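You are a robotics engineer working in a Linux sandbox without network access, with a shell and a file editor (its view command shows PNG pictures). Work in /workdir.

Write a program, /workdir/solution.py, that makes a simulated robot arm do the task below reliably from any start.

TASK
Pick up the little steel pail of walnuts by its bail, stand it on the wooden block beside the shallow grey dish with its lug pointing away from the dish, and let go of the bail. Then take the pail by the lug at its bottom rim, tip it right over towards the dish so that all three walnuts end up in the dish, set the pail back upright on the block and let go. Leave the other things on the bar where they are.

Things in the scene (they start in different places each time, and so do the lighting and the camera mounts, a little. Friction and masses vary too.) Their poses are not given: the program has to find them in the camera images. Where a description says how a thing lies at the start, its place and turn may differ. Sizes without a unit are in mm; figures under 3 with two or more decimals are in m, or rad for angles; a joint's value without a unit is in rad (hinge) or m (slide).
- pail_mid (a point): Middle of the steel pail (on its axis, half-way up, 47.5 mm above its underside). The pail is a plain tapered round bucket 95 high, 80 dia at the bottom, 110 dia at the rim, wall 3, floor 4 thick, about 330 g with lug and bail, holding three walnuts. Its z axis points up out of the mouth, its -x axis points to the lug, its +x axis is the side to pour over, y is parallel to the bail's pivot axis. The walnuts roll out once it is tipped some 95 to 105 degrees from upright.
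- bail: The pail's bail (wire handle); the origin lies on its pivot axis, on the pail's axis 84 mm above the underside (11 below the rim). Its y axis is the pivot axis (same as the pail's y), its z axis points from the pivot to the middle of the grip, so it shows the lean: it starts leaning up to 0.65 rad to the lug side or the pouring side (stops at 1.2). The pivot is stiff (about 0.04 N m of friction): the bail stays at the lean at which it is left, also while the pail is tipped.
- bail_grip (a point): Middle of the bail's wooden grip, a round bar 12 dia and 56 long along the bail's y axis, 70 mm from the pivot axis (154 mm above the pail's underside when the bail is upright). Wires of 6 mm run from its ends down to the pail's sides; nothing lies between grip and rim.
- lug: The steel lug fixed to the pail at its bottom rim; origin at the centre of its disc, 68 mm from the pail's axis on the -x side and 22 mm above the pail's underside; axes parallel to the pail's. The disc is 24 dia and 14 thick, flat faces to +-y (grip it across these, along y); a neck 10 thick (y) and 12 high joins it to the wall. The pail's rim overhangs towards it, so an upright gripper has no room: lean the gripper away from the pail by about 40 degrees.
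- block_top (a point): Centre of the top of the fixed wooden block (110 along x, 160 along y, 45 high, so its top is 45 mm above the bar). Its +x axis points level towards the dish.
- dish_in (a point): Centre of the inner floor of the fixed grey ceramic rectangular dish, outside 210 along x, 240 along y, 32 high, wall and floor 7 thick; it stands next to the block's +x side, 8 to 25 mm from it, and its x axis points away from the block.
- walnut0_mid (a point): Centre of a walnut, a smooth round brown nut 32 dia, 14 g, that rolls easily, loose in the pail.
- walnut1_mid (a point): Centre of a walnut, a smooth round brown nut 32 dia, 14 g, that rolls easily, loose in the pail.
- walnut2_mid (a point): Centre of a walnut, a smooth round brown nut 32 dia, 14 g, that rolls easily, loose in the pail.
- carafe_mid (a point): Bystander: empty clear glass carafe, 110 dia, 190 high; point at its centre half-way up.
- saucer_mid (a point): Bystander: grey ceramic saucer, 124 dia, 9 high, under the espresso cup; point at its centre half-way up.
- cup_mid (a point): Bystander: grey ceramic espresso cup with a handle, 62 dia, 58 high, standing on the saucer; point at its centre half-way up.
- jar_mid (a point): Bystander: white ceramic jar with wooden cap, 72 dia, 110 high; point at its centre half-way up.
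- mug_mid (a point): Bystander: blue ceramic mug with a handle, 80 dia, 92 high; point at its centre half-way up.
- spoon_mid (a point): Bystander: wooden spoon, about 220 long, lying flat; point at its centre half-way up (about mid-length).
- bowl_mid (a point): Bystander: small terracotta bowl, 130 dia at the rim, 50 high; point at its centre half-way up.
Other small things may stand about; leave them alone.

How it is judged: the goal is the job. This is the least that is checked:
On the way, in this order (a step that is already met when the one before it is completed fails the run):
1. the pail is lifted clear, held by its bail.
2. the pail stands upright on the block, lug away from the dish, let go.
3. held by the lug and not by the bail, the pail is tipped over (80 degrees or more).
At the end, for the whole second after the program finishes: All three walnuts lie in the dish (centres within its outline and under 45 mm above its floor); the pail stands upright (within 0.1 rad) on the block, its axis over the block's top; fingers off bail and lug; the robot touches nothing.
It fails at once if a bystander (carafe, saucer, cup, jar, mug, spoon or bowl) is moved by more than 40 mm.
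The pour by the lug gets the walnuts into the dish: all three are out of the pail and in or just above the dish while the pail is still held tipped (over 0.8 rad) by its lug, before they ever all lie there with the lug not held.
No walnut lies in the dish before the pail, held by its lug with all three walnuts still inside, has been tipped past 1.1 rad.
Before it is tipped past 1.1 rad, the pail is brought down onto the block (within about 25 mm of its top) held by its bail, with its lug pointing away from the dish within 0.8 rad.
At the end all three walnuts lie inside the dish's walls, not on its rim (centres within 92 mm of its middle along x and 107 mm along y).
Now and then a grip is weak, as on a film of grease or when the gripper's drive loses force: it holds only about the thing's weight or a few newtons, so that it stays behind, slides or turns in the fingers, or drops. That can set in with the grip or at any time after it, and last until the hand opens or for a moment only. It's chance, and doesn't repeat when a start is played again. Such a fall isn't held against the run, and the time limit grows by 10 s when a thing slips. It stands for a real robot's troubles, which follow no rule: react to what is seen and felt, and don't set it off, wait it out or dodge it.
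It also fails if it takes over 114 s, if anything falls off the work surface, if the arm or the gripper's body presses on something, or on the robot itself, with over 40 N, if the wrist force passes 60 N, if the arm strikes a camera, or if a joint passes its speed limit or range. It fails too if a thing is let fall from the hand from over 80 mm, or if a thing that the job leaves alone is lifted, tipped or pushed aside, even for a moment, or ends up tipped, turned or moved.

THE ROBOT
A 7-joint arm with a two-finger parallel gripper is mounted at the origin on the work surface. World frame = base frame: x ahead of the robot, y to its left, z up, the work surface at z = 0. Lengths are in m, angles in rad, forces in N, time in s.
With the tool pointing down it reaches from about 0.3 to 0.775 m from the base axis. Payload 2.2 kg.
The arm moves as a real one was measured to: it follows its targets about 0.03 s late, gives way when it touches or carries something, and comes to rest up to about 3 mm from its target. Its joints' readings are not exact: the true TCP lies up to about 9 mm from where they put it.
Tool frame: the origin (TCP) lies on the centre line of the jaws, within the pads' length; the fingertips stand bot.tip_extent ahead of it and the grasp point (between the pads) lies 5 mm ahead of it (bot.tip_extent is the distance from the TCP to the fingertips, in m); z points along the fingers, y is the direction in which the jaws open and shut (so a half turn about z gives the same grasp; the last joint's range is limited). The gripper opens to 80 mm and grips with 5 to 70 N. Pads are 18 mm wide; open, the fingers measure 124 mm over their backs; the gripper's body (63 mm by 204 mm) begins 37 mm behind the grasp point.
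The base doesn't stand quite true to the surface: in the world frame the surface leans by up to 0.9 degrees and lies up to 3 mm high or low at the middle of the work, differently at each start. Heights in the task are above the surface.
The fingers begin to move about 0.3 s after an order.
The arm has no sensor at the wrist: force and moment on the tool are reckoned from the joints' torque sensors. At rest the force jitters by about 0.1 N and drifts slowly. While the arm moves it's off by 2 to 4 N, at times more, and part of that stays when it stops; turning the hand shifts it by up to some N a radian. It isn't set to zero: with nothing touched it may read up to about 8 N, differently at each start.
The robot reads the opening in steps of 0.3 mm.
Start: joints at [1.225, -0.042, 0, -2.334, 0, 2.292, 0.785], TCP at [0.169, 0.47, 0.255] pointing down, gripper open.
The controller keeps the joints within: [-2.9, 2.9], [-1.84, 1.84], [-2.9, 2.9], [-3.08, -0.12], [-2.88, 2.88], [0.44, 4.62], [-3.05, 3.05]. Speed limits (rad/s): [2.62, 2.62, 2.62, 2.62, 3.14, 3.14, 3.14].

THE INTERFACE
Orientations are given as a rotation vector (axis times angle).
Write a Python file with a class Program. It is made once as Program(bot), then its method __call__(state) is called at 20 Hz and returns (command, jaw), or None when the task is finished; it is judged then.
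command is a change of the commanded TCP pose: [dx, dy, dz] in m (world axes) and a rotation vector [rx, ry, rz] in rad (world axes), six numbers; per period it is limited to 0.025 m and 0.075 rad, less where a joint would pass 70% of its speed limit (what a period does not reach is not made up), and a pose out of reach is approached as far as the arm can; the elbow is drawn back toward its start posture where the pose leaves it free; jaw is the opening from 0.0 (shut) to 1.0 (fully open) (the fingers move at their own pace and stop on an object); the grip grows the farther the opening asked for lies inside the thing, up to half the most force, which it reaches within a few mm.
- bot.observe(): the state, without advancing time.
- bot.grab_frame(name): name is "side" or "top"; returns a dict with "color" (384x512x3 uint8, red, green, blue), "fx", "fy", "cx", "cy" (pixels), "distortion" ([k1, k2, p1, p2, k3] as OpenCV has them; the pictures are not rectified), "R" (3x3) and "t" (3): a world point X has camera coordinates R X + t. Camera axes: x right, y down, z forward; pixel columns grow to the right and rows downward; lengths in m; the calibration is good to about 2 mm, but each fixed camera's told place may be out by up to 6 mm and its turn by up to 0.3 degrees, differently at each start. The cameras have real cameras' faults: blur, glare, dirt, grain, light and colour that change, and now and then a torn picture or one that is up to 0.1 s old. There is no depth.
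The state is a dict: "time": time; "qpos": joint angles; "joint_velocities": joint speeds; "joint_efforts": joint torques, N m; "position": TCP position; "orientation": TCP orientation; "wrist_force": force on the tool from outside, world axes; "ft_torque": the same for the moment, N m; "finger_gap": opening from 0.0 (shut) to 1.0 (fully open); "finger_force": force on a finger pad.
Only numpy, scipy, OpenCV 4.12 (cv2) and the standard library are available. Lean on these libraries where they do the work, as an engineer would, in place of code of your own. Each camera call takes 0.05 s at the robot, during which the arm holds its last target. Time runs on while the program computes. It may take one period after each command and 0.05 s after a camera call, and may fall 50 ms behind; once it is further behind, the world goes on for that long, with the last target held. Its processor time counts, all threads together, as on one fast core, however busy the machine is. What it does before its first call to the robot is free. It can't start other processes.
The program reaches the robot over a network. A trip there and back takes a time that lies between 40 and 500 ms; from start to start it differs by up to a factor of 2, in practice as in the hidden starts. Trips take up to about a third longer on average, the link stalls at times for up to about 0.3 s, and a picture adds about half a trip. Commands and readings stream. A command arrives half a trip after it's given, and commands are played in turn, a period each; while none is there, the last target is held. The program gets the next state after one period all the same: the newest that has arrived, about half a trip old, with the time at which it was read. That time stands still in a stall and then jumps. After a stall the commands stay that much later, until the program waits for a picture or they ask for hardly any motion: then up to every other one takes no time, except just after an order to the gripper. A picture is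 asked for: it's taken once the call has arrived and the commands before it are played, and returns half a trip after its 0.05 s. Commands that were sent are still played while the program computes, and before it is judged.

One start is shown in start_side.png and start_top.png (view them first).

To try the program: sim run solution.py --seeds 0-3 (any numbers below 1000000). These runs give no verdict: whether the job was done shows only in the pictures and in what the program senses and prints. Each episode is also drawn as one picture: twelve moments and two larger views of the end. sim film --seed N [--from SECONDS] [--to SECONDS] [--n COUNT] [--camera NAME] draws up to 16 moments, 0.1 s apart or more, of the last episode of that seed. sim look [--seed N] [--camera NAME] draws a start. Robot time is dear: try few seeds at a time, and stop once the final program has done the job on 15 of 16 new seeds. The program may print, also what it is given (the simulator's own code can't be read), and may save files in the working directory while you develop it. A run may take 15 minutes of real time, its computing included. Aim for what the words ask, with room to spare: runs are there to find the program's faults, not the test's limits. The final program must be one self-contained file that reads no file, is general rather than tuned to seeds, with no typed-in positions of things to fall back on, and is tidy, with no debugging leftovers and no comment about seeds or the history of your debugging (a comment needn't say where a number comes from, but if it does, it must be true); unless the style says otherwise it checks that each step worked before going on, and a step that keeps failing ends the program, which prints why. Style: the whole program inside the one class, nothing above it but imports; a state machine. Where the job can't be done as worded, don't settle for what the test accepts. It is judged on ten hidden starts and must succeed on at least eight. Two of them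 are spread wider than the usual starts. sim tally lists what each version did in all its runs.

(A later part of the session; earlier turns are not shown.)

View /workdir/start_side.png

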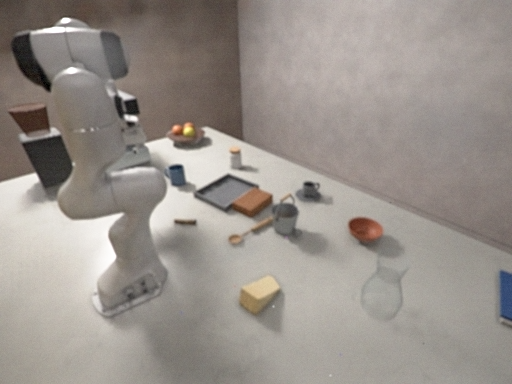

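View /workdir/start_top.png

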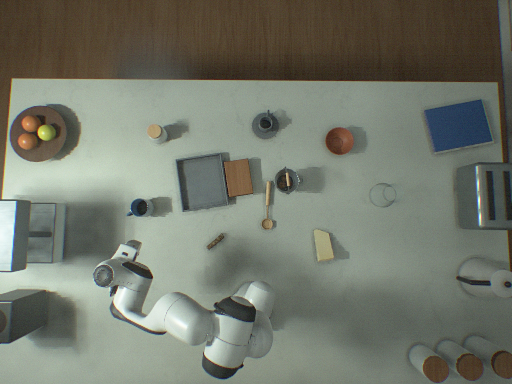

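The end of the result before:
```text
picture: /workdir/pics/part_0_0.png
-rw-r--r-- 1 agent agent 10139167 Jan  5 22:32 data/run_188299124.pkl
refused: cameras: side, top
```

```bash
cd /workdir; sed -i "s/(_t.time() \* 1000 % 1e9); print/(_t.time() % 1e5 \/\/ 1 * 1e4 + abs(bot.observe()['wrist_force'][0]) * 1e6 % 1e4); print/" wrap.txt; cat > lg.py <<'E'
import pickle,sys,numpy as np
np.set_printoptions(precision=1,suppress=True,linewidth=170,floatmode='fixed',sign=' ')
log,fr=pickle.load(open(sys.argv[1],'rb'));a,b,k=float(sys.argv[2]),float(sys.argv[3]),int(sys.argv[4])
for n,s,p,j in log[::k]:
    if a<=s['time']<=b: print('%.2f'%s['time'],n[:7],p*1e3,(s['position']-p)*1e3,'F',s['wrist_force'],'M',s['ft_torque']*10,'g %.1f %.0f v %.3f'%(s['finger_gap']*80,s['finger_force'],abs(s['joint_velocities']).max()))
E
python3 lg.py data/run_188299124.pkl 4 60 4
```

```text
4.03 touch_b [ 450.2  110.0  200.7] [-76.4  94.5  16.0] F [ 0.7  2.5 -2.4] M [ 3.6 -2.6 -1.4] g 0.8 0 v 1.086
4.24 touch_b [ 497.7   49.2  191.6] [-64.6  78.8  12.7] F [ 0.6  1.7 -2.1] M [ 2.4 -1.9 -0.9] g 0.5 0 v 1.209
4.42 touch_b [ 534.7    1.8  184.6] [-55.6  67.0  11.2] F [ 1.1  2.2 -2.1] M [ 3.5 -2.8 -1.4] g 0.5 0 v 1.087
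4.63 touch_b [558.2 -28.2 180.1] [-35.8  42.1   6.5] F [ 0.2  2.0 -3.0] M [ 2.9 -1.0 -1.0] g 0.5 0 v 0.753
4.84 touch_b [566.2 -38.5 178.6] [-14.1  15.4   2.8] F [ 0.7  1.5 -2.0] M [ 2.3 -1.8 -0.9] g 0.5 0 v 0.438
5.03 touch_b [566.2 -38.5 169.1] [-0.9 -0.2  9.6] F [ 1.4  1.2 -1.9] M [ 2.1 -2.7 -1.0] g 0.5 0 v 0.240
5.23 touch_b [566.2 -38.5 144.1] [-0.2  1.2 32.1] F [ 0.8  1.9 -1.0] M [ 2.5 -2.2 -0.8] g 0.5 0 v 0.180
5.42 touch_b [566.2 -38.5 113.1] [-0.9 -0.1 43.7] F [ 0.7  0.5 -1.5] M [ 0.4 -2.2 -0.6] g 0.5 0 v 0.311
5.64 touch_b [566.2 -38.5  88.1] [-0.9  0.6 34.5] F [ 0.4  1.7 -2.0] M [ 2.2 -2.0 -0.8] g 0.5 0 v 0.320
5.83 touch_b [566.2 -38.5  78.6] [-1.6  0.1 16.3] F [ 1.0  2.2 -2.8] M [ 3.2 -2.9 -1.3] g 0.5 0 v 0.261
6.04 touch_b [566.2 -38.5  78.6] [-0.8  0.5  0.0] F [ 0.3  1.9 -2.7] M [ 2.6 -1.2 -0.8] g 0.5 0 v 0.123
6.24 touch_b [566.2 -38.5  78.6] [ 0.3  0.3 -0.4] F [ 1.0  1.5 -2.9] M [ 1.2 -3.2 -0.8] g 0.5 0 v 0.095
6.39 touch_b [566.2 -38.5  78.6] [ 0.2  0.4 -0.5] F [ 1.3  1.5 -2.5] M [ 1.9 -3.4 -1.0] g 0.5 0 v 0.087
6.63 touch_b [566.2 -38.5  78.6] [ 0.4  0.4 -0.4] F [ 0.8  1.8 -2.2] M [ 2.2 -2.5 -1.0] g 0.5 0 v 0.081
6.84 touch_b [566.2 -38.5  78.6] [ 0.5  0.4 -0.5] F [ 0.4  2.1 -2.7] M [ 2.6 -2.1 -1.0] g 0.5 0 v 0.073
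7.04 touch_b [566.2 -38.5  78.6] [ 0.5  0.4 -0.4] F [ 0.4  2.1 -2.5] M [ 2.5 -1.8 -0.9] g 0.5 0 v 0.065
7.23 touch_b [566.2 -38.5  78.6] [ 0.6  0.4 -0.4] F [ 0.5  2.4 -2.5] M [ 3.2 -1.9 -1.1] g 0.5 0 v 0.063
7.43 touch_b [566.2 -38.5  78.6] [ 0.7  0.4 -0.4] F [ 0.6  1.9 -2.6] M [ 2.3 -2.2 -1.0] g 0.5 0 v 0.058
7.63 touch_b [566.2 -38.5  78.6] [ 0.7  0.4 -0.4] F [ 1.0  2.1 -2.7] M [ 2.8 -2.8 -1.2] g 0.5 0 v 0.052
7.82 touch_b [566.2 -38.5  77.1] [ 0.8  0.4  1.1] F [ 1.1  2.4 -2.8] M [ 2.8 -3.2 -1.2] g 0.5 0 v 0.050
8.02 touch_b [566.2 -38.5  75.1] [ 0.7  0.5  2.9] F [ 1.3  2.1 -2.2] M [ 3.0 -3.2 -1.3] g 0.5 0 v 0.050
8.22 touch_b [566.2 -38.5  73.1] [-0.0  0.6  3.8] F [ 0.6  1.9 -1.6] M [ 2.6 -1.9 -1.0] g 0.5 0 v 0.045
8.44 touch_b [566.2 -38.5  71.1] [-0.2  0.6  3.3] F [ 0.1  1.6 -1.6] M [ 1.9 -1.2 -0.7] g 0.5 0 v 0.040
8.62 touch_b [566.2 -38.5  69.1] [-0.4  0.6  3.7] F [ 0.7  1.1 -2.1] M [ 1.3 -2.5 -0.7] g 0.5 0 v 0.036
8.84 touch_b [566.2 -38.5  67.1] [-0.6  0.6  3.4] F [ 0.7  2.0 -1.8] M [ 2.8 -2.1 -1.1] g 0.5 0 v 0.034
9.03 touch_b [566.2 -38.5  65.1] [-0.7  0.6  3.6] F [-0.3  0.8 -1.9] M [ 0.5 -0.4 -0.2] g 0.5 0 v 0.033
9.24 touch_b [566.2 -38.5  63.1] [-0.6  0.6  3.7] F [-2.4  1.6  1.8] M [ 2.2  4.5 -0.7] g 0.5 1 v 0.029
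9.40 touch_b [566.2 -38.5  66.8] [-0.7  0.5 -0.0] F [-1.9  1.6  4.3] M [ 2.2  3.7 -0.7] g 0.5 3 v 0.029
9.63 touch_b [566.2 -38.5  66.8] [-0.4  0.5  0.2] F [ 0.2  1.4 -1.5] M [ 1.6 -1.2 -0.6] g 0.5 0 v 0.021
9.82 touch_b [566.2 -38.5  66.8] [-0.2  0.6  0.3] F [ 0.5  0.5 -1.5] M [ 0.1 -1.6 -0.3] g 0.5 0 v 0.023
10.02 touch_b [566.2 -38.5  66.8] [-0.3  0.5  0.2] F [ 0.0  0.1 -1.1] M [-0.3 -0.9 -0.1] g 0.5 0 v 0.021
10.22 touch_b [566.2 -38.5  66.8] [-0.3  0.5  0.2] F [ 0.5  0.6 -1.1] M [ 0.3 -1.5 -0.4] g 0.5 0 v 0.019
10.44 touch_b [566.2 -38.5  66.8] [-0.3  0.5  0.1] F [ 0.5  0.7 -1.0] M [ 0.4 -1.5 -0.4] g 0.5 0 v 0.018
10.62 touch_b [566.2 -38.5  66.8] [-0.3  0.5  0.1] F [ 0.5  0.7 -0.9] M [ 0.6 -1.4 -0.5] g 0.5 0 v 0.017
10.83 touch_b [566.2 -38.5  68.4] [-0.3  0.5 -1.6] F [ 0.4  0.6 -0.7] M [ 0.7 -1.2 -0.4] g 0.5 0 v 0.014
11.03 touch_b [566.2 -38.5 104.5] [ -0.3   0.5 -37.6] F [ 0.2  0.7 -0.6] M [ 0.8 -1.0 -0.4] g 0.5 0 v 0.016
11.24 touch_b [566.2 -38.5 162.3] [  2.3   0.3 -84.0] F [-0.0  1.1 -6.5] M [ 0.6 -1.3 -0.4] g 0.5 0 v 0.398
11.44 touch_b [566.2 -38.5 198.3] [  3.0   0.8 -58.9] F [ 0.4  1.3 -2.7] M [ 1.4 -1.7 -0.6] g 0.5 0 v 0.715
11.61 grasp_b [564.7 -46.1 201.3] [  2.0   8.6 -16.3] F [-0.1  2.0 -1.8] M [ 2.5 -1.5 -0.9] g 0.5 0 v 0.451
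11.83 grasp_b [558.3 -78.3 207.0] [ 7.8 40.1 -4.3] F [ 1.1  2.4 -3.2] M [ 2.6 -3.4 -0.8] g 0.5 0 v 0.155
12.03 grasp_b [ 548.1 -130.0  216.2] [ 15.6  70.7 -13.8] F [ 1.9  4.2 -3.5] M [ 5.7 -4.3 -1.4] g 0.5 0 v 0.438
12.23 grasp_b [ 535.9 -191.6  227.1] [ 18.3  86.7 -15.8] F [ 1.6  2.7 -1.8] M [ 3.3 -3.4 -0.8] g 14.5 0 v 0.681
12.43 grasp_b [ 524.0 -251.8  237.7] [ 17.1  87.9 -16.8] F [ 3.5  2.9 -3.0] M [ 3.1 -7.1 -1.9] g 34.3 0 v 0.781
12.63 grasp_b [ 514.6 -299.4  246.1] [ 12.6  73.1 -12.3] F [ 2.8  0.7 -1.5] M [ 0.1 -5.5 -1.3] g 54.1 0 v 0.762
12.82 grasp_b [ 509.4 -325.6  250.7] [ 7.4 46.7 -8.5] F [ 4.4 -1.4 -2.5] M [-3.1 -7.9 -2.2] g 63.9 0 v 0.603
13.01 grasp_b [ 508.7 -329.0  247.3] [  1.3  14.8   1.4] F [ 4.7 -1.6 -2.1] M [-2.7 -8.1 -2.3] g 64.1 0 v 0.370
13.23 grasp_b [ 508.7 -329.0  221.3] [-1.2 -0.9 30.1] F [ 3.9 -2.2 -2.3] M [-4.3 -6.6 -2.2] g 64.1 0 v 0.085
13.43 grasp_b [ 508.7 -329.0  195.3] [-0.3  2.0 43.5] F [ 3.6 -1.1 -0.5] M [-3.2 -6.5 -1.9] g 64.1 0 v 0.321
13.64 grasp_b [ 508.7 -329.0  183.8] [-0.8  0.8 18.6] F [ 3.3 -2.3 -3.4] M [-4.8 -5.8 -1.9] g 64.1 0 v 0.315
13.84 grasp_b [ 508.7 -329.0  161.3] [-0.0  0.9 27.9] F [ 3.6 -1.3 -1.9] M [-2.8 -6.4 -1.9] g 64.1 0 v 0.082
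14.01 grasp_b [ 508.7 -329.0  161.3] [-1.1  1.3 15.6] F [ 4.3 -1.7 -1.0] M [-4.1 -7.7 -2.4] g 64.1 0 v 0.358
14.22 grasp_b [ 508.7 -329.0  161.3] [ 0.4  0.6 -5.5] F [ 3.1 -0.5 -3.1] M [-1.8 -5.1 -1.5] g 64.1 0 v 0.112
14.43 grasp_b [ 508.7 -329.0  161.3] [ 0.1  0.8  1.7] F [ 4.0 -2.3 -2.6] M [-5.1 -6.7 -2.2] g 64.1 0 v 0.064
14.62 grasp_b [ 508.7 -329.0  161.3] [-0.1  1.1 -0.2] F [ 3.7 -2.2 -2.9] M [-4.8 -6.4 -2.1] g 64.1 0 v 0.053
14.84 grasp_b [ 508.7 -329.0  161.3] [-0.1  1.0 -0.5] F [ 3.9 -2.0 -2.8] M [-4.3 -6.7 -2.1] g 64.1 0 v 0.051
14.99 grasp_b [ 508.7 -329.0  161.3] [-0.1  1.0 -0.6] F [ 4.2 -1.7 -2.7] M [-4.3 -6.7 -2.1] g 64.1 0 v 0.044
15.23 grasp_b [ 508.7 -329.0  161.3] [-0.0  0.9 -0.7] F [ 3.8 -2.3 -2.4] M [-4.4 -6.3 -2.1] g 64.1 0 v 0.043
15.39 grasp_b [ 508.7 -329.0  161.3] [ 0.0  1.0 -0.7] F [ 3.7 -2.1 -2.5] M [-4.8 -6.3 -2.0] g 64.1 0 v 0.041
15.62 grasp_b [ 508.7 -329.0  161.3] [ 0.0  0.9 -0.7] F [ 3.8 -2.0 -2.6] M [-4.9 -6.3 -2.1] g 64.1 0 v 0.038
15.83 grasp_b [ 508.7 -329.0  161.3] [ 0.0  0.9 -0.7] F [ 3.7 -2.0 -2.6] M [-4.7 -6.4 -2.0] g 64.1 0 v 0.032
16.04 grasp_b [ 508.7 -329.0  161.3] [ 0.0  0.8 -0.6] F [ 3.9 -2.2 -2.6] M [-4.6 -6.7 -2.2] g 64.1 0 v 0.032
16.22 grasp_b [ 508.7 -329.0  161.3] [ 0.1 -0.2  0.1] F [ 3.8 -1.5 -2.5] M [-3.7 -6.5 -2.0] g 64.1 0 v 0.031
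16.40 grasp_b [ 508.7 -329.0  161.3] [ 0.2 -0.0 -0.0] F [ 3.1 -1.6 -2.4] M [-3.7 -5.3 -1.7] g 64.1 0 v 0.028
16.62 grasp_b [ 508.7 -329.0  161.3] [ 0.1 -0.1 -0.1] F [ 3.5 -1.2 -2.6] M [-3.2 -6.0 -1.9] g 64.1 0 v 0.028
16.82 grasp_b [ 508.7 -329.0  161.3] [ 0.1 -0.1 -0.1] F [ 3.6 -1.1 -3.0] M [-3.4 -6.0 -1.8] g 64.1 0 v 0.024
17.02 grasp_b [ 508.7 -329.0  161.3] [ 0.1 -0.1 -0.1] F [ 3.6 -1.5 -2.9] M [-3.8 -6.2 -2.0] g 64.1 0 v 0.020
17.23 grasp_b [ 508.7 -329.0  161.3] [ 0.1 -0.1 -0.1] F [ 3.6 -1.6 -2.6] M [-3.6 -6.1 -1.9] g 64.1 0 v 0.020
17.43 grasp_b [ 508.7 -329.0  161.3] [ 0.1 -0.1 -0.1] F [ 3.6 -1.6 -2.9] M [-3.9 -6.2 -1.9] g 64.1 0 v 0.016
17.64 grasp_b [ 508.7 -329.0  161.3] [ 0.1 -0.1 -0.1] F [ 3.5 -1.8 -3.2] M [-4.5 -5.8 -1.9] g 64.1 0 v 0.015
17.81 grasp_b [ 508.7 -329.0  161.3] [ 0.1 -0.1 -0.1] F [ 3.4 -1.5 -3.3] M [-4.2 -5.6 -1.8] g 64.1 0 v 0.014
18.03 grasp_b [ 508.7 -329.0  161.3] [ 0.1 -0.1 -0.1] F [ 3.6 -1.6 -3.0] M [-4.1 -5.9 -1.9] g 64.1 0 v 0.017
18.23 grasp_b [ 508.7 -329.0  161.3] [ 0.1 -0.1 -0.1] F [ 3.5 -1.8 -3.1] M [-4.2 -5.8 -1.8] g 55.6 0 v 0.014
18.38 grasp_b [ 508.7 -329.0  161.3] [ 0.1 -0.1 -0.1] F [ 3.4 -1.6 -3.1] M [-4.4 -5.9 -1.9] g 41.8 0 v 0.013
18.64 grasp_b [ 508.7 -329.0  161.3] [ 0.1 -0.2 -0.0] F [ 3.3 -2.0 -2.8] M [-4.7 -5.9 -1.7] g 17.5 0 v 0.010
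18.84 grasp_b [ 508.8 -326.2  161.7] [-0.0 -3.2 -0.4] F [ 3.0 -1.9 -3.5] M [-4.7 -5.2 -1.7] g 16.0 0 v 0.008
19.03 grasp_b [ 508.9 -317.6  162.3] [ -0.1 -11.8  -0.9] F [ 3.5 -2.3 -3.4] M [-5.4 -5.9 -1.9] g 16.0 0 v 0.009
19.23 grasp_b [ 508.9 -317.6  162.3] [ 0.6 -4.9 -0.4] F [ 3.5 -2.2 -3.0] M [-5.2 -6.1 -2.0] g 16.0 0 v 0.137
19.43 grasp_b [ 508.9 -317.6  162.3] [ 0.6  1.0  0.8] F [ 3.8 -1.9 -3.4] M [-4.9 -6.3 -2.0] g 16.0 0 v 0.025
19.64 grasp_b [ 508.9 -317.6  162.3] [-0.1 -0.1  0.8] F [ 4.9 -0.4 -1.9] M [-1.8 -8.5 -2.4] g 16.0 0 v 0.004
19.84 grasp_b [ 508.9 -317.6  162.3] [-0.1 -0.1  0.8] F [ 4.9 -0.7 -1.8] M [-2.2 -8.2 -2.3] g 16.0 0 v 0.002
20.02 grasp_b [ 508.9 -317.6  162.3] [-0.0  0.0  0.8] F [ 4.7 -0.7 -1.7] M [-2.0 -8.3 -2.3] g 15.5 0 v 0.002
20.23 grasp_b [ 508.9 -317.6  162.3] [-0.0 -0.0  0.8] F [ 4.5 -0.7 -1.3] M [-1.9 -7.7 -2.4] g 11.0 35 v 0.005
20.43 carry [ 508.9 -317.6  169.2] [-0.0 -0.0 -6.1] F [ 4.8 -0.9 -1.3] M [-2.5 -8.0 -2.5] g 11.0 35 v 0.003
20.64 carry [ 508.9 -317.6  187.7] [  0.2  -0.1 -23.9] F [ 5.3 -1.4 -7.1] M [-3.7 -8.9 -2.6] g 11.0 35 v 0.033
20.83 carry [ 508.9 -317.6  211.2] [  0.4  -0.2 -31.7] F [ 4.7 -2.4 -6.6] M [-5.8 -8.0 -2.5] g 11.0 35 v 0.260
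21.02 carry [ 508.9 -317.6  231.6] [  0.2  -0.0 -29.7] F [ 4.1 -1.1 -6.3] M [-3.7 -7.2 -2.1] g 11.0 35 v 0.247
21.23 carry [ 508.9 -317.6  241.8] [  0.2  -0.0 -18.5] F [ 4.2 -1.2 -5.4] M [-3.2 -6.9 -2.0] g 11.0 35 v 0.195
21.41 carry [ 509.2 -316.1  242.3] [-0.1 -1.5 -4.6] F [ 4.8 -0.8 -5.8] M [-3.7 -8.4 -2.4] g 11.0 35 v 0.137
21.62 carry [ 510.5 -309.4  242.3] [-1.8 -7.8 -0.9] F [ 4.0 -1.9 -7.3] M [-5.4 -6.9 -2.4] g 11.0 35 v 0.049
21.82 carry [ 512.9 -297.7  242.3] [ -2.3 -15.0  -1.7] F [ 3.6 -2.1 -5.5] M [-4.9 -6.2 -1.9] g 11.0 35 v 0.309
22.02 carry [ 516.3 -281.5  242.3] [ -3.8 -22.0  -1.6] F [ 4.2 -1.9 -6.2] M [-5.1 -7.4 -2.3] g 11.0 35 v 0.522
22.15 carry [ 520.4 -261.2  242.3] [ -6.2 -33.1  -1.3] F [ 3.6 -1.0 -5.4] M [-3.3 -7.0 -2.1] g 11.0 35 v 0.648
22.39 carry [ 525.3 -237.7  242.3] [ -8.0 -41.1  -1.3] F [ 3.6  1.1 -5.6] M [ 0.3 -6.9 -1.9] g 11.0 35 v 0.019
22.63 carry [ 530.6 -212.0  242.3] [ -9.6 -52.1  -1.9] F [ 3.0 -0.9 -5.8] M [-2.6 -6.2 -1.6] g 11.0 35 v 0.849
22.82 carry [ 536.1 -184.9  242.3] [-10.7 -55.8  -1.0] F [ 1.6  0.7 -5.3] M [-0.4 -3.5 -1.0] g 11.0 35 v 1.067
23.02 carry [ 541.7 -157.6  242.3] [-10.9 -57.6  -1.5] F [ 1.2  0.0 -6.3] M [-1.6 -3.8 -0.7] g 11.0 35 v 1.093
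23.23 carry [ 547.2 -131.0  242.3] [-10.8 -56.5  -1.2] F [-0.4  1.5 -5.3] M [ 1.3 -1.3 -0.8] g 11.0 35 v 1.159
23.43 carry [ 552.3 -106.3  242.3] [-10.3 -54.1  -1.3] F [-1.2  1.1 -5.5] M [ 1.1  0.5 -0.6] g 11.0 35 v 1.135
23.63 carry [556.8 -84.3 242.3] [ -9.2 -48.1  -1.2] F [-1.8  0.4 -4.5] M [ 0.4  2.0 -0.4] g 11.0 35 v 1.087
23.81 carry [560.6 -66.0 242.3] [ -8.6 -44.6  -1.2] F [-1.8  0.7 -5.4] M [ 1.1  1.4 -0.7] g 11.0 35 v 1.000
24.02 carry [563.5 -51.9 242.3] [ -7.2 -35.1  -0.9] F [-2.2 -0.3 -6.2] M [-0.5  1.6 -0.3] g 11.0 35 v 0.868
24.06 carry [565.4 -42.7 242.3] [ -8.4 -40.0  -0.8] F [-3.6 -1.2 -6.5] M [-1.6  4.0 -0.4] g 11.0 35 v 0.836
24.43 carry [566.2 -38.7 242.3] [ -3.6 -13.7  -0.7] F [-3.6 -1.9 -5.3] M [-2.7  5.1 -0.6] g 11.0 35 v 0.504
24.64 carry [566.2 -38.5 232.3] [-1.4 -3.7  9.2] F [-5.0 -1.9 -4.9] M [-2.9  7.4 -1.2] g 11.0 35 v 0.275
24.84 carry [566.2 -38.5 222.3] [-0.5 -0.1 19.1] F [-3.3 -2.1 -5.7] M [-2.9  4.8 -0.7] g 11.0 35 v 0.089
25.02 carry [566.2 -38.5 222.3] [-0.8 -0.3 15.8] F [-3.2 -2.5 -3.5] M [-3.7  4.2 -0.5] g 11.0 35 v 0.110
25.21 carry [566.2 -38.5 222.3] [-0.3  0.1 -4.4] F [-4.5 -1.1 -7.7] M [-1.4  6.5 -1.4] g 11.0 35 v 0.139
25.43 carry [566.2 -38.5 222.3] [ 0.5 -0.3 -0.1] F [-3.0 -1.3 -4.6] M [-1.4  3.8 -0.8] g 11.0 35 v 0.075
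25.62 carry [566.2 -38.5 222.3] [-0.1 -0.5 -0.8] F [-3.3 -1.8 -5.0] M [-2.4  4.5 -0.9] g 11.0 35 v 0.069
25.78 carry [566.2 -38.5 222.3] [-0.1 -0.5 -1.0] F [-3.6 -1.6 -4.3] M [-2.6  5.4 -1.0] g 11.0 35 v 0.066
26.02 carry [566.2 -38.5 222.3] [-0.2 -0.5 -1.3] F [-3.6 -1.5 -4.0] M [-2.4  5.3 -1.1] g 11.0 35 v 0.061
26.23 carry [566.2 -38.5 222.3] [-0.2 -0.4 -1.4] F [-3.6 -1.8 -4.3] M [-2.8  5.2 -0.9] g 11.0 35 v 0.054
26.43 carry [566.2 -38.5 222.3] [-0.1 -0.5 -1.4] F [-3.9 -2.2 -4.6] M [-3.2  5.7 -0.9] g 11.0 35 v 0.050
26.63 carry [566.2 -38.5 222.3] [-0.1 -0.4 -1.5] F [-4.0 -2.2 -5.0] M [-3.3  5.8 -0.9] g 11.0 35 v 0.050
26.83 carry [566.2 -38.5 222.3] [-0.0 -0.5 -1.6] F [-3.9 -2.5 -4.7] M [-3.7  5.6 -0.9] g 11.0 35 v 0.041
26.92 carry [566.2 -38.5 222.3] [-0.0 -0.5 -1.6] F [-4.0 -2.6 -4.9] M [-3.8  5.7 -0.9] g 11.0 35 v 0.042
27.23 carry [566.2 -38.5 222.3] [ 0.4 -0.1 -0.3] F [-3.4 -1.2 -6.0] M [-1.1  4.3 -1.0] g 11.0 35 v 0.041
27.43 carry [566.2 -38.5 222.3] [ 0.5 -0.0  0.2] F [-2.7 -1.6 -6.1] M [-1.6  3.3 -0.7] g 11.0 35 v 0.035
27.63 carry [566.2 -38.5 222.3] [ 0.5 -0.1  0.2] F [-3.2 -1.2 -6.0] M [-1.1  4.2 -1.0] g 11.0 35 v 0.034
27.81 carry [566.2 -38.5 222.3] [ 0.5 -0.0  0.1] F [-3.5 -1.6 -6.0] M [-1.7  4.8 -1.0] g 11.0 35 v 0.029
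28.03 carry [566.2 -38.5 222.3] [ 0.5 -0.1  0.1] F [-3.8 -1.3 -5.7] M [-1.4  5.3 -1.2] g 11.0 35 v 0.027
28.23 carry [566.2 -38.5 222.3] [ 0.4 -0.1  0.0] F [-3.8 -1.5 -6.0] M [-1.3  5.1 -1.2] g 11.0 35 v 0.024
28.42 carry [566.2 -38.5 222.3] [ 0.4 -0.1 -0.0] F [-3.8 -1.2 -5.7] M [-1.3  5.0 -1.1] g 11.0 35 v 0.022
28.42 carry [566.2 -38.5 222.3] [ 0.4 -0.1 -0.0] F [-3.8 -1.2 -5.7] M [-1.3  5.0 -1.1] g 11.0 35 v 0.022
28.82 carry [566.2 -38.5 220.8] [ 0.4 -0.0  1.4] F [-3.4 -1.1 -6.1] M [-0.7  4.4 -1.1] g 11.0 35 v 0.021
29.03 carry [566.2 -38.5 218.8] [ 0.4 -0.1  3.4] F [-3.5 -1.4 -5.7] M [-1.2  4.6 -1.1] g 11.0 35 v 0.021
29.23 carry [566.2 -38.5 216.8] [ 0.4 -0.1  5.4] F [-3.6 -1.5 -5.9] M [-1.3  4.5 -1.0] g 11.0 35 v 0.019
29.43 carry [566.2 -38.5 214.8] [-0.4 -0.0  6.0] F [-3.6 -1.5 -6.0] M [-1.5  4.7 -1.0] g 11.0 35 v 0.026
29.63 carry [566.2 -38.5 212.8] [-0.2 -0.0  5.6] F [-3.7 -1.6 -6.3] M [-1.5  4.7 -1.1] g 11.0 35 v 0.022
29.82 carry [566.2 -38.5 210.8] [-0.2 -0.0  5.9] F [-3.5 -0.6 -5.0] M [-0.4  4.8 -1.2] g 11.0 35 v 0.023
30.02 carry [566.2 -38.5 208.8] [-0.2 -0.0  5.8] F [-3.2 -1.4 -4.7] M [-2.0  4.3 -0.8] g 11.0 35 v 0.025
30.15 carry [566.2 -38.5 206.8] [-0.2 -0.0  6.6] F [-3.2 -1.3 -4.4] M [-1.5  4.2 -0.9] g 11.0 35 v 0.023
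30.44 carry [566.2 -38.5 204.8] [-0.2 -0.0  5.7] F [-3.2 -1.8 -2.7] M [-2.7  4.7 -0.6] g 11.0 35 v 0.023
30.62 carry [566.2 -38.5 202.8] [-0.1 -0.1  7.5] F [-3.2 -1.8 -1.3] M [-2.8  4.6 -0.5] g 11.0 35 v 0.011
30.83 carry [566.2 -38.5 210.1] [ 0.1  0.0 -0.1] F [-4.2 -1.2  2.9] M [-2.4  6.9 -0.8] g 11.0 35 v 0.010
31.03 carry [566.2 -38.5 210.1] [ 0.3  0.2 -0.4] F [-5.3 -1.6  5.8] M [-2.9  8.6 -0.9] g 11.0 35 v 0.011
31.20 carry [566.2 -38.5 210.1] [ 0.6 -0.0  0.1] F [-2.9 -1.7 -4.2] M [-2.8  3.9 -0.8] g 11.0 35 v 0.017
31.41 carry [566.2 -38.5 210.1] [ 0.6 -0.2  0.2] F [-2.6 -1.7 -4.8] M [-2.7  3.0 -0.6] g 11.0 35 v 0.010
31.63 carry [566.2 -38.5 210.1] [ 0.6 -0.1  0.2] F [-2.8 -1.9 -4.7] M [-2.6  3.6 -0.7] g 11.0 35 v 0.007
31.81 carry [566.2 -38.5 210.1] [ 0.6 -0.1  0.2] F [-3.0 -1.6 -4.4] M [-2.6  3.5 -0.7] g 11.0 35 v 0.008
32.03 carry [566.2 -38.5 210.1] [ 1.0 -0.1  2.0] F [-3.1 -1.1 -1.9] M [-1.4  4.3 -1.0] g 25.0 0 v 0.024
32.23 carry [566.2 -38.5 210.1] [ 0.9 -0.2  2.0] F [-3.6 -1.2 -2.4] M [-1.7  5.1 -1.1] g 44.8 0 v 0.013
32.42 carry [566.2 -38.5 210.1] [ 0.9 -0.1  2.0] F [-3.2 -1.0 -2.2] M [-1.3  4.6 -1.1] g 59.4 0 v 0.006
32.63 carry [566.2 -38.5 214.9] [ 0.9 -0.2 -2.8] F [-3.4 -1.6 -2.2] M [-2.2  5.0 -1.0] g 60.1 0 v 0.005
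32.83 carry [566.2 -38.5 242.8] [  1.0  -0.2 -30.3] F [-4.5 -1.1 -2.9] M [-1.7  6.7 -1.5] g 60.1 0 v 0.034
33.01 carry [566.2 -38.5 260.1] [  1.9  -0.4 -30.2] F [-3.2 -1.2 -4.2] M [-1.1  4.0 -1.0] g 60.1 0 v 0.403
33.20 inspect [563.3 -43.0 259.5] [ 3.5  4.5  2.6] F [-4.2 -1.7 -1.1] M [-2.2  6.0 -1.2] g 60.1 0 v 0.237
33.43 inspect [554.9 -55.9 257.7] [ 10.3  15.1   3.9] F [-3.2 -1.2 -2.3] M [-1.9  4.6 -0.6] g 60.1 0 v 0.298
33.63 inspect [542.1 -75.7 255.1] [ 17.3  23.9   4.6] F [-3.2  0.3 -2.8] M [ 0.3  3.9 -0.8] g 60.1 0 v 0.590
33.84 inspect [526.4 -99.9 251.8] [ 20.3  28.2   5.5] F [-2.5  0.4 -1.5] M [-0.1  2.9 -0.5] g 60.1 0 v 0.783
34.04 inspect [ 509.6 -125.8  248.3] [ 21.8  30.0   5.8] F [-1.1  1.4 -1.8] M [ 0.6 -0.2 -0.6] g 60.1 0 v 0.836
34.23 inspect [ 493.9 -150.0  245.0] [ 21.4  29.0   5.9] F [-0.5  1.7 -1.2] M [ 0.1 -0.9 -0.7] g 60.1 0 v 0.781
34.39 inspect [ 481.1 -169.8  242.3] [ 20.7  28.7   6.2] F [-0.3  2.2 -2.8] M [-0.4 -2.2 -1.2] g 60.1 0 v 0.684
34.63 inspect [ 472.7 -182.7  240.6] [ 15.7  22.8   5.4] F [-1.5  1.3 -1.4] M [-1.4  0.8 -0.9] g 60.1 0 v 0.043
34.83 inspect [ 469.8 -187.2  240.0] [ 12.5  15.5   3.9] F [-0.0  2.5 -1.4] M [-1.4  0.1 -0.8] g 60.1 0 v 0.303
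35.00 inspect [ 469.8 -187.2  240.0] [ 2.1  1.4  3.0] F [ 0.2  2.1 -1.8] M [-1.8 -0.6 -1.6] g 60.1 0 v 0.282
35.23 inspect [ 469.8 -187.2  240.0] [ 0.2 -0.9  1.5] F [ 0.9  1.5 -1.1] M [-2.8 -0.5 -1.3] g 60.1 0 v 0.081
35.44 inspect [ 469.8 -187.2  240.0] [ 0.7  0.1  1.9] F [ 0.7  1.2 -1.9] M [-4.1 -0.6 -0.8] g 60.1 0 v 0.051
35.61 inspect [ 469.8 -187.2  240.0] [ 0.4 -0.5  1.9] F [ 0.4  0.6 -1.6] M [-4.4  0.0 -0.6] g 60.1 0 v 0.056
35.83 inspect [ 469.8 -187.2  240.0] [ 0.6 -0.2  1.9] F [-0.3  0.9 -1.1] M [-3.9  1.3 -0.0] g 60.1 0 v 0.046
36.04 inspect [ 469.8 -187.2  240.0] [ 0.5 -0.3  1.9] F [ 0.1  0.9 -0.4] M [-3.5  0.7 -0.3] g 60.1 0 v 0.044
36.23 inspect [ 469.8 -187.2  240.0] [ 0.6 -0.2  1.9] F [ 0.6  1.2 -0.6] M [-2.9 -0.1 -0.9] g 60.1 0 v 0.040
36.43 inspect [ 469.8 -187.2  240.0] [ 0.6 -0.2  1.9] F [ 0.4  1.2 -0.8] M [-3.1  0.6 -0.5] g 60.1 0 v 0.042
36.61 inspect [ 469.8 -187.2  240.0] [ 0.6 -0.2  1.9] F [ 0.3  1.4 -0.8] M [-2.8  0.5 -0.5] g 60.1 0 v 0.036
38.23 grasp_l [ 473.6 -187.6  232.6] [-3.2  0.2  9.3] F [ 0.4  1.0 -0.3] M [-3.2  0.2 -0.7] g 60.1 0 v 0.004
38.42 grasp_l [ 488.5 -189.3  203.1] [-17.8   2.5  38.0] F [ 1.0  1.1  0.7] M [-3.9 -0.8 -1.1] g 60.1 0 v 0.234
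38.63 grasp_l [ 508.6 -191.7  163.2] [-28.6   4.8  55.1] F [-0.5  3.3 -0.5] M [-2.0  1.3 -0.6] g 61.1 0 v 0.735
38.81 grasp_l [ 525.6 -193.6  129.6] [-28.0   4.1  51.9] F [ 0.1  1.1  0.4] M [-5.2  1.8 -0.3] g 63.9 0 v 0.789
39.02 grasp_l [ 532.1 -194.4  116.6] [-14.4   0.9  24.3] F [ 1.1  0.4 -2.2] M [-8.6  1.7 -1.1] g 64.1 0 v 0.457
39.23 grasp_l [ 533.3 -190.4  111.6] [-3.9 -2.6 11.3] F [ 0.4  1.4  0.7] M [-6.5  2.2 -0.5] g 64.1 0 v 0.407
39.41 grasp_l [ 536.3 -180.4   99.3] [ -3.9 -14.9  15.7] F [ 0.4  0.5 -0.1] M [-8.4  2.4 -1.0] g 64.1 0 v 0.107
39.62 grasp_l [ 539.5 -169.7   85.9] [ -5.0 -16.8  25.7] F [ 0.6  1.2  2.4] M [-5.6  2.2 -0.7] g 64.1 0 v 0.216
39.82 grasp_l [ 541.2 -163.8   78.7] [ -3.7 -11.6  16.9] F [ 0.8  1.0  0.6] M [-7.4  1.7 -1.2] g 64.1 0 v 0.188
40.02 grasp_l [ 541.3 -163.6   78.3] [-0.7 -2.0  5.5] F [ 0.4  1.3 -0.4] M [-8.2  2.0 -0.7] g 64.1 0 v 0.135
40.23 grasp_l [ 541.3 -163.6   78.3] [ 0.6  0.5  2.1] F [ 0.8  0.1  0.5] M [-9.0  1.9 -0.9] g 64.1 0 v 0.078
40.43 grasp_l [ 541.3 -163.6   78.3] [ 0.5 -0.3  2.8] F [ 0.0  1.6  0.8] M [-6.6  2.8 -0.3] g 64.1 0 v 0.066
40.58 grasp_l [ 541.3 -163.6   78.3] [ 0.4  0.2  2.9] F [ 0.6  2.1  0.5] M [-6.2  2.0 -1.0] g 64.1 0 v 0.063
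40.80 grasp_l [ 541.3 -163.6   78.3] [ 0.4 -0.0  3.0] F [ 0.2  2.3  0.5] M [-6.0  2.6 -0.5] g 64.1 0 v 0.059
41.03 grasp_l [ 541.3 -163.6   78.3] [ 0.4  0.1  2.9] F [-0.3  2.3  0.8] M [-5.8  3.0 -0.0] g 64.1 0 v 0.055
41.23 grasp_l [ 541.3 -163.6   78.3] [ 0.4  0.0  2.9] F [ 0.1  2.0  0.5] M [-6.3  2.6 -0.5] g 64.1 0 v 0.049
41.40 grasp_l [ 541.3 -163.6   78.3] [ 0.4  0.0  2.9] F [ 0.3  2.0  0.6] M [-6.4  2.5 -0.6] g 64.1 0 v 0.046
41.62 grasp_l [ 541.3 -163.6   78.3] [ 0.4  0.0  2.9] F [ 0.2  2.4  0.3] M [-6.2  2.5 -0.5] g 64.1 0 v 0.044
41.80 grasp_l [ 541.3 -163.6   78.3] [ 0.4  0.0  2.9] F [ 0.3  2.2  0.4] M [-6.3  2.6 -0.4] g 64.1 0 v 0.041
42.02 grasp_l [ 541.3 -163.6   78.3] [ 0.4  0.0  2.9] F [ 0.3  2.2  0.3] M [-6.4  2.4 -0.6] g 64.1 0 v 0.036
42.23 grasp_l [ 541.3 -163.6   78.3] [-0.7  0.3  0.0] F [ 0.8  1.2  0.2] M [-7.8  1.9 -1.0] g 64.1 0 v 0.048
42.43 grasp_l [ 541.3 -163.6   78.3] [-0.4  0.2 -0.5] F [ 0.9  0.7  0.5] M [-8.0  1.9 -0.9] g 64.1 0 v 0.033
42.63 grasp_l [ 541.3 -163.6   78.3] [-0.3  0.1  0.0] F [ 0.5  0.7  0.6] M [-7.9  2.0 -0.9] g 64.1 0 v 0.030
42.83 grasp_l [ 541.3 -163.6   78.3] [-0.2  0.1 -0.1] F [ 1.1  1.2  0.6] M [-7.3  1.6 -1.3] g 64.1 0 v 0.029
43.02 grasp_l [ 541.3 -163.6   78.3] [-0.1  0.0 -0.0] F [ 0.8  1.0  0.4] M [-7.6  1.8 -1.1] g 64.1 0 v 0.023
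43.23 grasp_l [ 541.3 -163.6   78.3] [-0.0 -0.0 -0.0] F [ 0.8  1.2  0.6] M [-7.5  1.8 -1.1] g 64.1 0 v 0.025
43.43 grasp_l [ 541.3 -163.6   78.3] [-0.0 -0.0 -0.0] F [ 0.8  1.6  0.5] M [-7.2  2.0 -1.0] g 64.1 0 v 0.021
43.63 grasp_l [ 541.3 -163.6   78.3] [-0.0 -0.0  0.0] F [ 0.6  1.3  0.5] M [-7.3  2.0 -0.9] g 64.1 0 v 0.023
43.82 grasp_l [ 541.3 -163.6   78.3] [-0.0 -0.0 -0.0] F [ 0.7  1.5  0.5] M [-7.3  2.0 -0.8] g 64.1 0 v 0.023
44.02 grasp_l [ 541.3 -163.6   78.3] [-0.0 -0.0 -0.0] F [ 0.8  1.3  0.5] M [-7.5  2.0 -0.9] g 64.1 0 v 0.021
44.22 grasp_l [ 541.3 -163.6   78.3] [-0.0 -0.0 -0.0] F [ 0.7  1.2  0.2] M [-7.6  2.0 -1.0] g 64.1 0 v 0.017
44.43 grasp_l [ 541.3 -163.6   78.3] [-0.0 -0.0 -0.0] F [ 0.6  1.2  0.3] M [-7.8  2.0 -0.8] g 61.4 0 v 0.017
44.60 grasp_l [ 541.3 -163.6   78.3] [-0.0 -0.0 -0.0] F [ 0.5  1.2  0.2] M [-7.7  2.1 -0.8] g 45.8 0 v 0.015
44.83 grasp_l [ 541.3 -163.6   78.3] [-0.0 -0.0 -0.0] F [ 0.4  1.2  0.3] M [-7.8  2.3 -0.6] g 23.5 0 v 0.013
45.02 grasp_l [ 541.3 -163.6   78.3] [-0.0 -0.0  0.0] F [ 0.5  1.0  0.2] M [-7.9  2.1 -0.8] g 4.5 0 v 0.015
45.21 grasp_l [ 541.3 -163.6   78.3] [-0.0 -0.0 -0.0] F [ 0.6  0.9  0.2] M [-8.2  2.1 -0.8] g 0.5 0 v 0.014
45.43 pour [ 541.3 -163.6   81.9] [-0.0 -0.0 -3.5] F [ 0.4  0.8  0.0] M [-8.2  2.2 -0.7] g 0.5 0 v 0.012
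45.56 pour [ 541.3 -163.6   85.4] [-0.0 -0.0 -7.0] F [ 0.4  0.9  0.2] M [-8.2  2.3 -0.6] g 0.5 0 v 0.015
45.83 pour [ 541.4 -163.4   86.3] [ 1.1 -0.7 -4.2] F [ 0.5  1.8 -0.2] M [-7.3  2.3 -0.6] g 0.5 0 v 0.070
46.02 pour [ 541.6 -162.7   89.0] [ 0.5 -1.1 -4.1] F [ 0.6  1.6 -1.2] M [-9.0  2.1 -0.8] g 0.5 0 v 0.015
46.22 pour [ 542.0 -161.3   93.5] [-0.1 -2.9 -8.1] F [ 0.6  0.5 -0.6] M [-9.3  2.2 -0.5] g 0.5 0 v 0.082
46.42 pour [ 542.7 -158.8   99.6] [-0.1 -3.6 -9.8] F [-0.6  1.3 -1.9] M [-9.9  3.3  0.8] g 0.5 0 v 0.162
46.63 pour [ 543.9 -154.9  107.1] [ -0.7  -5.9 -12.2] F [ 0.5  0.9 -0.9] M [-8.1  1.8 -0.6] g 0.5 0 v 0.239
46.82 pour [ 545.6 -149.1  115.8] [ -1.5  -8.9 -14.5] F [ 0.8  1.3 -1.4] M [-7.5  0.8 -1.2] g 0.5 0 v 0.325
47.03 pour [ 548.0 -141.0  125.1] [ -2.4 -11.9 -15.2] F [ 0.5  1.7 -1.6] M [-5.8  0.9 -0.8] g 0.5 0 v 0.451
47.23 pour [ 551.2 -130.3  134.8] [ -3.6 -15.9 -16.2] F [ 0.6  0.3 -2.0] M [-6.6  0.3 -0.6] g 0.5 0 v 0.583
47.40 pour [ 555.2 -117.0  144.3] [ -5.3 -21.2 -17.4] F [ 0.4  0.4 -2.3] M [-5.6 -0.2 -0.4] g 0.5 0 v 0.718
47.63 pour [ 559.9 -101.1  153.1] [ -6.2 -23.1 -15.0] F [ 0.3  0.7 -2.7] M [-2.8 -0.9 -0.4] g 0.5 0 v 0.872
47.83 pour [565.2 -83.3 160.7] [ -8.0 -26.9 -14.4] F [ 1.2  1.3 -2.2] M [ 0.5 -2.4 -1.3] g 0.5 0 v 0.934
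48.01 pour [570.9 -64.0 166.8] [-10.0 -31.4 -13.1] F [ 0.8 -0.5 -2.9] M [-0.8 -3.2 -0.2] g 0.5 0 v 0.917
48.23 pour [576.8 -44.2 171.0] [-11.0 -30.2  -7.8] F [-0.1  0.3 -3.2] M [ 3.8 -2.9 -0.4] g 0.5 0 v 0.785
48.41 pour [582.6 -24.7 173.2] [-11.8 -32.3  -5.6] F [ 1.5  1.2 -3.8] M [ 7.1 -6.0 -0.2] g 0.5 0 v 0.647
48.63 pour [588.1  -6.3 173.5] [-10.9 -29.3  -2.0] F [ 0.7 -0.4 -4.5] M [ 8.6 -6.1  0.1] g 0.5 0 v 0.638
48.81 pour [ 593.2   10.7  173.4] [-11.0 -29.4  -0.8] F [-0.2  0.5 -3.4] M [11.0 -5.0 -0.6] g 0.5 0 v 0.652
49.02 pour [ 597.8   26.3  171.5] [ -9.9 -25.9   0.8] F [ 0.6  0.3 -4.9] M [14.2 -7.3  0.0] g 0.5 0 v 0.630
49.23 pour [ 601.9   40.2  173.4] [ -9.2 -23.6  -1.6] F [-0.0  0.3 -5.6] M [16.8 -8.0 -0.3] g 0.5 0 v 0.583
49.43 pour [ 605.5   52.1  180.5] [ -7.9 -20.2 -11.7] F [-1.3 -0.7 -4.8] M [16.5 -6.6 -1.0] g 0.5 0 v 0.535
49.62 pour [ 608.6   62.5  185.4] [ -7.0 -18.1 -11.6] F [-0.3 -1.9 -6.4] M [18.5 -8.9  1.0] g 0.5 0 v 0.531
49.83 pour [ 611.2   71.2  188.6] [ -6.1 -15.1  -6.9] F [-0.1 -2.1 -5.4] M [18.6 -8.7  1.3] g 0.5 0 v 0.415
50.01 pour [ 613.2   78.0  190.6] [ -5.3 -13.2  -6.5] F [-0.1 -0.7 -6.6] M [21.9 -9.7  0.6] g 0.5 0 v 0.380
50.22 pour [ 614.7   83.0  191.7] [-4.0 -9.6 -4.0] F [-1.3 -1.6 -6.0] M [21.3 -9.0 -0.0] g 0.5 0 v 0.313
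50.43 pour [ 615.6   85.9  192.2] [-2.6 -6.0 -3.2] F [-0.9 -2.0 -6.5] M [22.2 -9.7  0.9] g 0.5 0 v 0.241
50.62 pour [ 615.9   86.9  192.4] [-1.4 -3.0 -2.3] F [-0.9 -1.6 -5.2] M [21.1 -8.8  0.4] g 0.5 0 v 0.157
50.73 pour [ 615.9   86.9  192.4] [-0.6 -1.7 -1.9] F [-0.7 -2.6 -6.4] M [ 22.6 -10.0   1.5] g 0.5 0 v 0.113
51.02 pour [ 615.9   86.9  192.4] [-0.1 -0.4 -1.1] F [-0.9 -2.4 -6.2] M [22.3 -9.5  0.8] g 0.5 0 v 0.061
51.18 pour [ 615.9   86.9  192.4] [-0.2 -0.5 -0.6] F [-1.5 -2.5 -6.3] M [22.6 -9.7  0.2] g 0.5 0 v 0.073
51.42 pour [ 615.9   86.9  192.4] [-0.1 -0.3 -0.8] F [-1.0 -1.7 -6.5] M [ 23.3 -10.0   0.3] g 0.5 0 v 0.062
51.62 pour [ 615.9   86.9  192.4] [ 0.0 -0.3 -0.7] F [-0.4 -1.5 -6.0] M [22.7 -9.8  0.7] g 0.5 0 v 0.057
51.82 pour [ 615.9   86.9  192.4] [ 0.1 -0.2 -0.7] F [-0.2 -1.9 -6.4] M [ 22.8 -10.0   1.4] g 0.5 0 v 0.049
52.02 pour [ 615.7   86.4  192.3] [ 0.3  0.4 -0.6] F [-0.7 -2.1 -6.7] M [ 23.1 -10.3   1.0] g 0.5 0 v 0.044
52.18 pour [ 614.9   83.9  191.9] [ 1.1  2.9 -0.2] F [-0.8 -2.2 -7.0] M [ 23.8 -10.5   0.8] g 0.5 0 v 0.040
52.42 pour [ 613.6   79.4  191.0] [ 2.7  6.8 -0.2] F [-1.7 -2.1 -6.4] M [22.8 -9.6 -0.6] g 0.5 0 v 0.083
52.61 pour [ 611.7   73.1  189.2] [  4.3  10.4   1.2] F [ 0.1 -1.7 -6.2] M [ 22.4 -10.0   1.6] g 0.5 0 v 0.185
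52.83 pour [ 609.3   64.8  186.4] [  4.9  13.8   3.4] F [ 0.5 -0.9 -5.8] M [21.6 -9.6  1.5] g 0.5 0 v 0.273
53.01 pour [ 606.3   54.9  181.9] [  6.5  17.3   6.4] F [-0.5  0.1 -6.0] M [22.0 -9.3 -0.7] g 0.5 0 v 0.332
53.22 pour [ 602.9   43.4  175.4] [  7.4  19.8   9.8] F [ 1.0 -0.6 -5.2] M [20.2 -9.3  1.4] g 0.5 0 v 0.397
53.40 pour [ 598.9   30.0  170.5] [  9.2  23.9  11.7] F [ 0.7  0.4 -2.1] M [14.0 -7.3  1.2] g 0.5 2 v 0.429
53.62 pour [ 594.4   14.8  173.2] [ 10.8  26.4   8.0] F [ 1.5  4.0  9.0] M [-2.3 -2.1 -0.1] g 0.5 7 v 0.486
53.80 pour [589.4  -1.9 173.5] [ 13.0  31.6   7.7] F [  1.3   4.9  11.3] M [-4.6 -0.8 -0.7] g 0.5 8 v 0.541
54.03 pour [584.1 -19.9 173.5] [ 12.6  30.3   8.7] F [  1.1   4.7  10.5] M [-0.4 -1.3 -1.1] g 0.5 7 v 0.580
54.23 pour [578.3 -39.3 171.8] [ 13.7  33.8  10.7] F [  1.7   4.3  10.5] M [ 0.2 -2.7 -0.1] g 0.5 7 v 0.599
54.43 pour [572.4 -59.1 168.0] [ 14.1  33.9  14.3] F [  2.5   6.0  12.3] M [ 3.0 -3.9 -0.7] g 0.5 8 v 0.596
54.62 pour [566.6 -78.6 162.4] [ 14.9  34.9  19.3] F [  2.6   5.8  17.2] M [ 2.2 -3.3 -0.4] g 0.5 10 v 0.564
54.82 pour [561.2 -96.8 155.1] [ 14.9  34.3  23.2] F [  2.8   6.1  13.2] M [ 7.8 -5.2 -0.4] g 0.5 8 v 0.669
55.02 pour [ 556.3 -113.2  146.5] [  8.0  27.2   9.8] F [ 0.9 -0.5 -1.1] M [-0.6 -4.3 -0.3] g 0.5 3 v 0.828
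55.22 pour [ 552.1 -127.2  137.2] [  8.8  25.4  18.3] F [ 2.1  3.6  0.6] M [ 5.9 -4.7 -1.5] g 0.5 1 v 0.913
55.42 pour [ 548.8 -138.5  127.5] [  4.8  20.1  16.8] F [ 0.8  2.3 -2.2] M [ 1.8 -2.3 -1.4] g 0.5 0 v 0.924
55.63 pour [ 546.2 -147.3  118.0] [  3.6  15.3  16.9] F [ 0.0  2.5  6.8] M [ 4.5  0.8 -0.8] g 0.5 4 v 0.791
55.83 pour [ 544.3 -153.6  109.2] [  3.4  12.9  22.1] F [ 2.0  2.7  4.8] M [ 2.0 -2.4 -1.7] g 0.5 1 v 0.687
56.02 pour [ 543.0 -158.0  101.4] [  1.8   8.0  15.0] F [ 2.0  1.7  0.6] M [-2.9 -1.5 -1.9] g 0.5 0 v 0.493
56.22 pour [ 542.1 -160.8   94.9] [  2.2   7.3  20.3] F [-1.7  4.0 17.4] M [ 16.4   2.2   1.7] g 0.5 9 v 0.353
56.42 pour [ 541.7 -162.4   90.0] [  2.7   5.3  24.0] F [-3.1  5.0 30.1] M [ 33.5   2.3   3.7] g 0.5 15 v 0.277
56.63 pour [ 541.4 -163.2   86.8] [  3.7   0.4  18.7] F [-2.6  2.4 27.2] M [22.7 -7.4  2.7] g 0.5 9 v 0.225
56.82 pour [ 541.3 -163.6   85.4] [ 4.7 -0.5 20.2] F [-2.1  0.7 33.1] M [ 26.6 -12.7   2.2] g 0.5 10 v 0.157
57.02 pour [ 541.3 -163.6   81.9] [ 5.3 -1.2 23.7] F [-2.1  1.6 38.1] M [ 34.5 -15.3   2.4] g 0.5 12 v 0.110
57.19 pour [ 541.3 -163.6   78.3] [ 5.7 -1.3 27.3] F [-1.9  1.1 38.6] M [ 34.7 -16.5   2.1] g 0.5 12 v 0.060
57.41 pour [ 541.3 -163.6   78.3] [ 6.5 -0.6 27.0] F [-3.5  2.2 46.9] M [ 46.8 -18.1   4.4] g 0.5 15 v 0.064
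57.62 pour [ 541.3 -163.6   78.3] [ 6.8 -0.4 26.8] F [-4.3  1.9 50.0] M [ 51.1 -18.0   5.7] g 0.5 17 v 0.052
57.83 pour [ 541.3 -163.6   78.3] [ 6.9 -0.4 26.8] F [-4.5  2.0 50.6] M [ 52.1 -17.5   5.9] g 0.5 17 v 0.050
58.02 pour [ 541.3 -163.6   78.3] [ 7.0 -0.4 26.8] F [-4.7  2.4 50.5] M [ 52.5 -17.1   6.2] g 0.5 17 v 0.045
58.23 pour [ 541.3 -163.6   78.3] [ 7.1 -0.4 26.8] F [-4.8  2.3 50.5] M [ 52.8 -16.4   6.7] g 0.5 17 v 0.043
58.42 pour [ 541.3 -163.6   78.3] [ 9.2 -3.3 26.2] F [ 2.3 -1.3 47.0] M [ 37.1 -30.8  -5.4] g 13.5 13 v 0.084
58.62 pour [ 541.3 -163.6   78.3] [11.1 -6.2 25.7] F [ 2.7 -3.9 46.0] M [ 30.7 -30.9  -7.1] g 34.1 11 v 0.037
58.83 pour [ 541.3 -163.6   78.3] [10.0 -6.2 24.5] F [ 1.7 -3.8 43.9] M [ 29.1 -24.1  -6.1] g 54.1 10 v 0.037
59.03 pour [ 541.3 -163.6   78.3] [ 6.3 -6.6 22.1] F [-0.7 -5.8 38.3] M [ 22.6 -14.2  -3.0] g 59.9 9 v 0.043
59.19 pour [ 538.1 -174.2   91.6] [ 5.3 -0.3  2.0] F [ -4.7 -12.1  30.6] M [ 4.3 -8.4 -4.8] g 59.9 6 v 0.065
59.43 pour [ 533.0 -191.4  113.0] [  9.8  15.7 -20.2] F [ -3.0 -10.1  24.2] M [ 0.6 -7.4 -7.0] g 59.9 5 v 0.033
59.61 verify [ 530.5 -194.2  120.0] [  8.8  16.0 -25.4] F [ 1.3  2.3 -1.1] M [-7.5  1.5 -1.4] g 60.1 0 v 0.277
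59.82 verify [ 518.0 -192.7  144.6] [ 14.5  -3.2 -27.5] F [ 0.8  0.9  1.5] M [-7.1  0.9 -2.2] g 60.1 0 v 0.257
```

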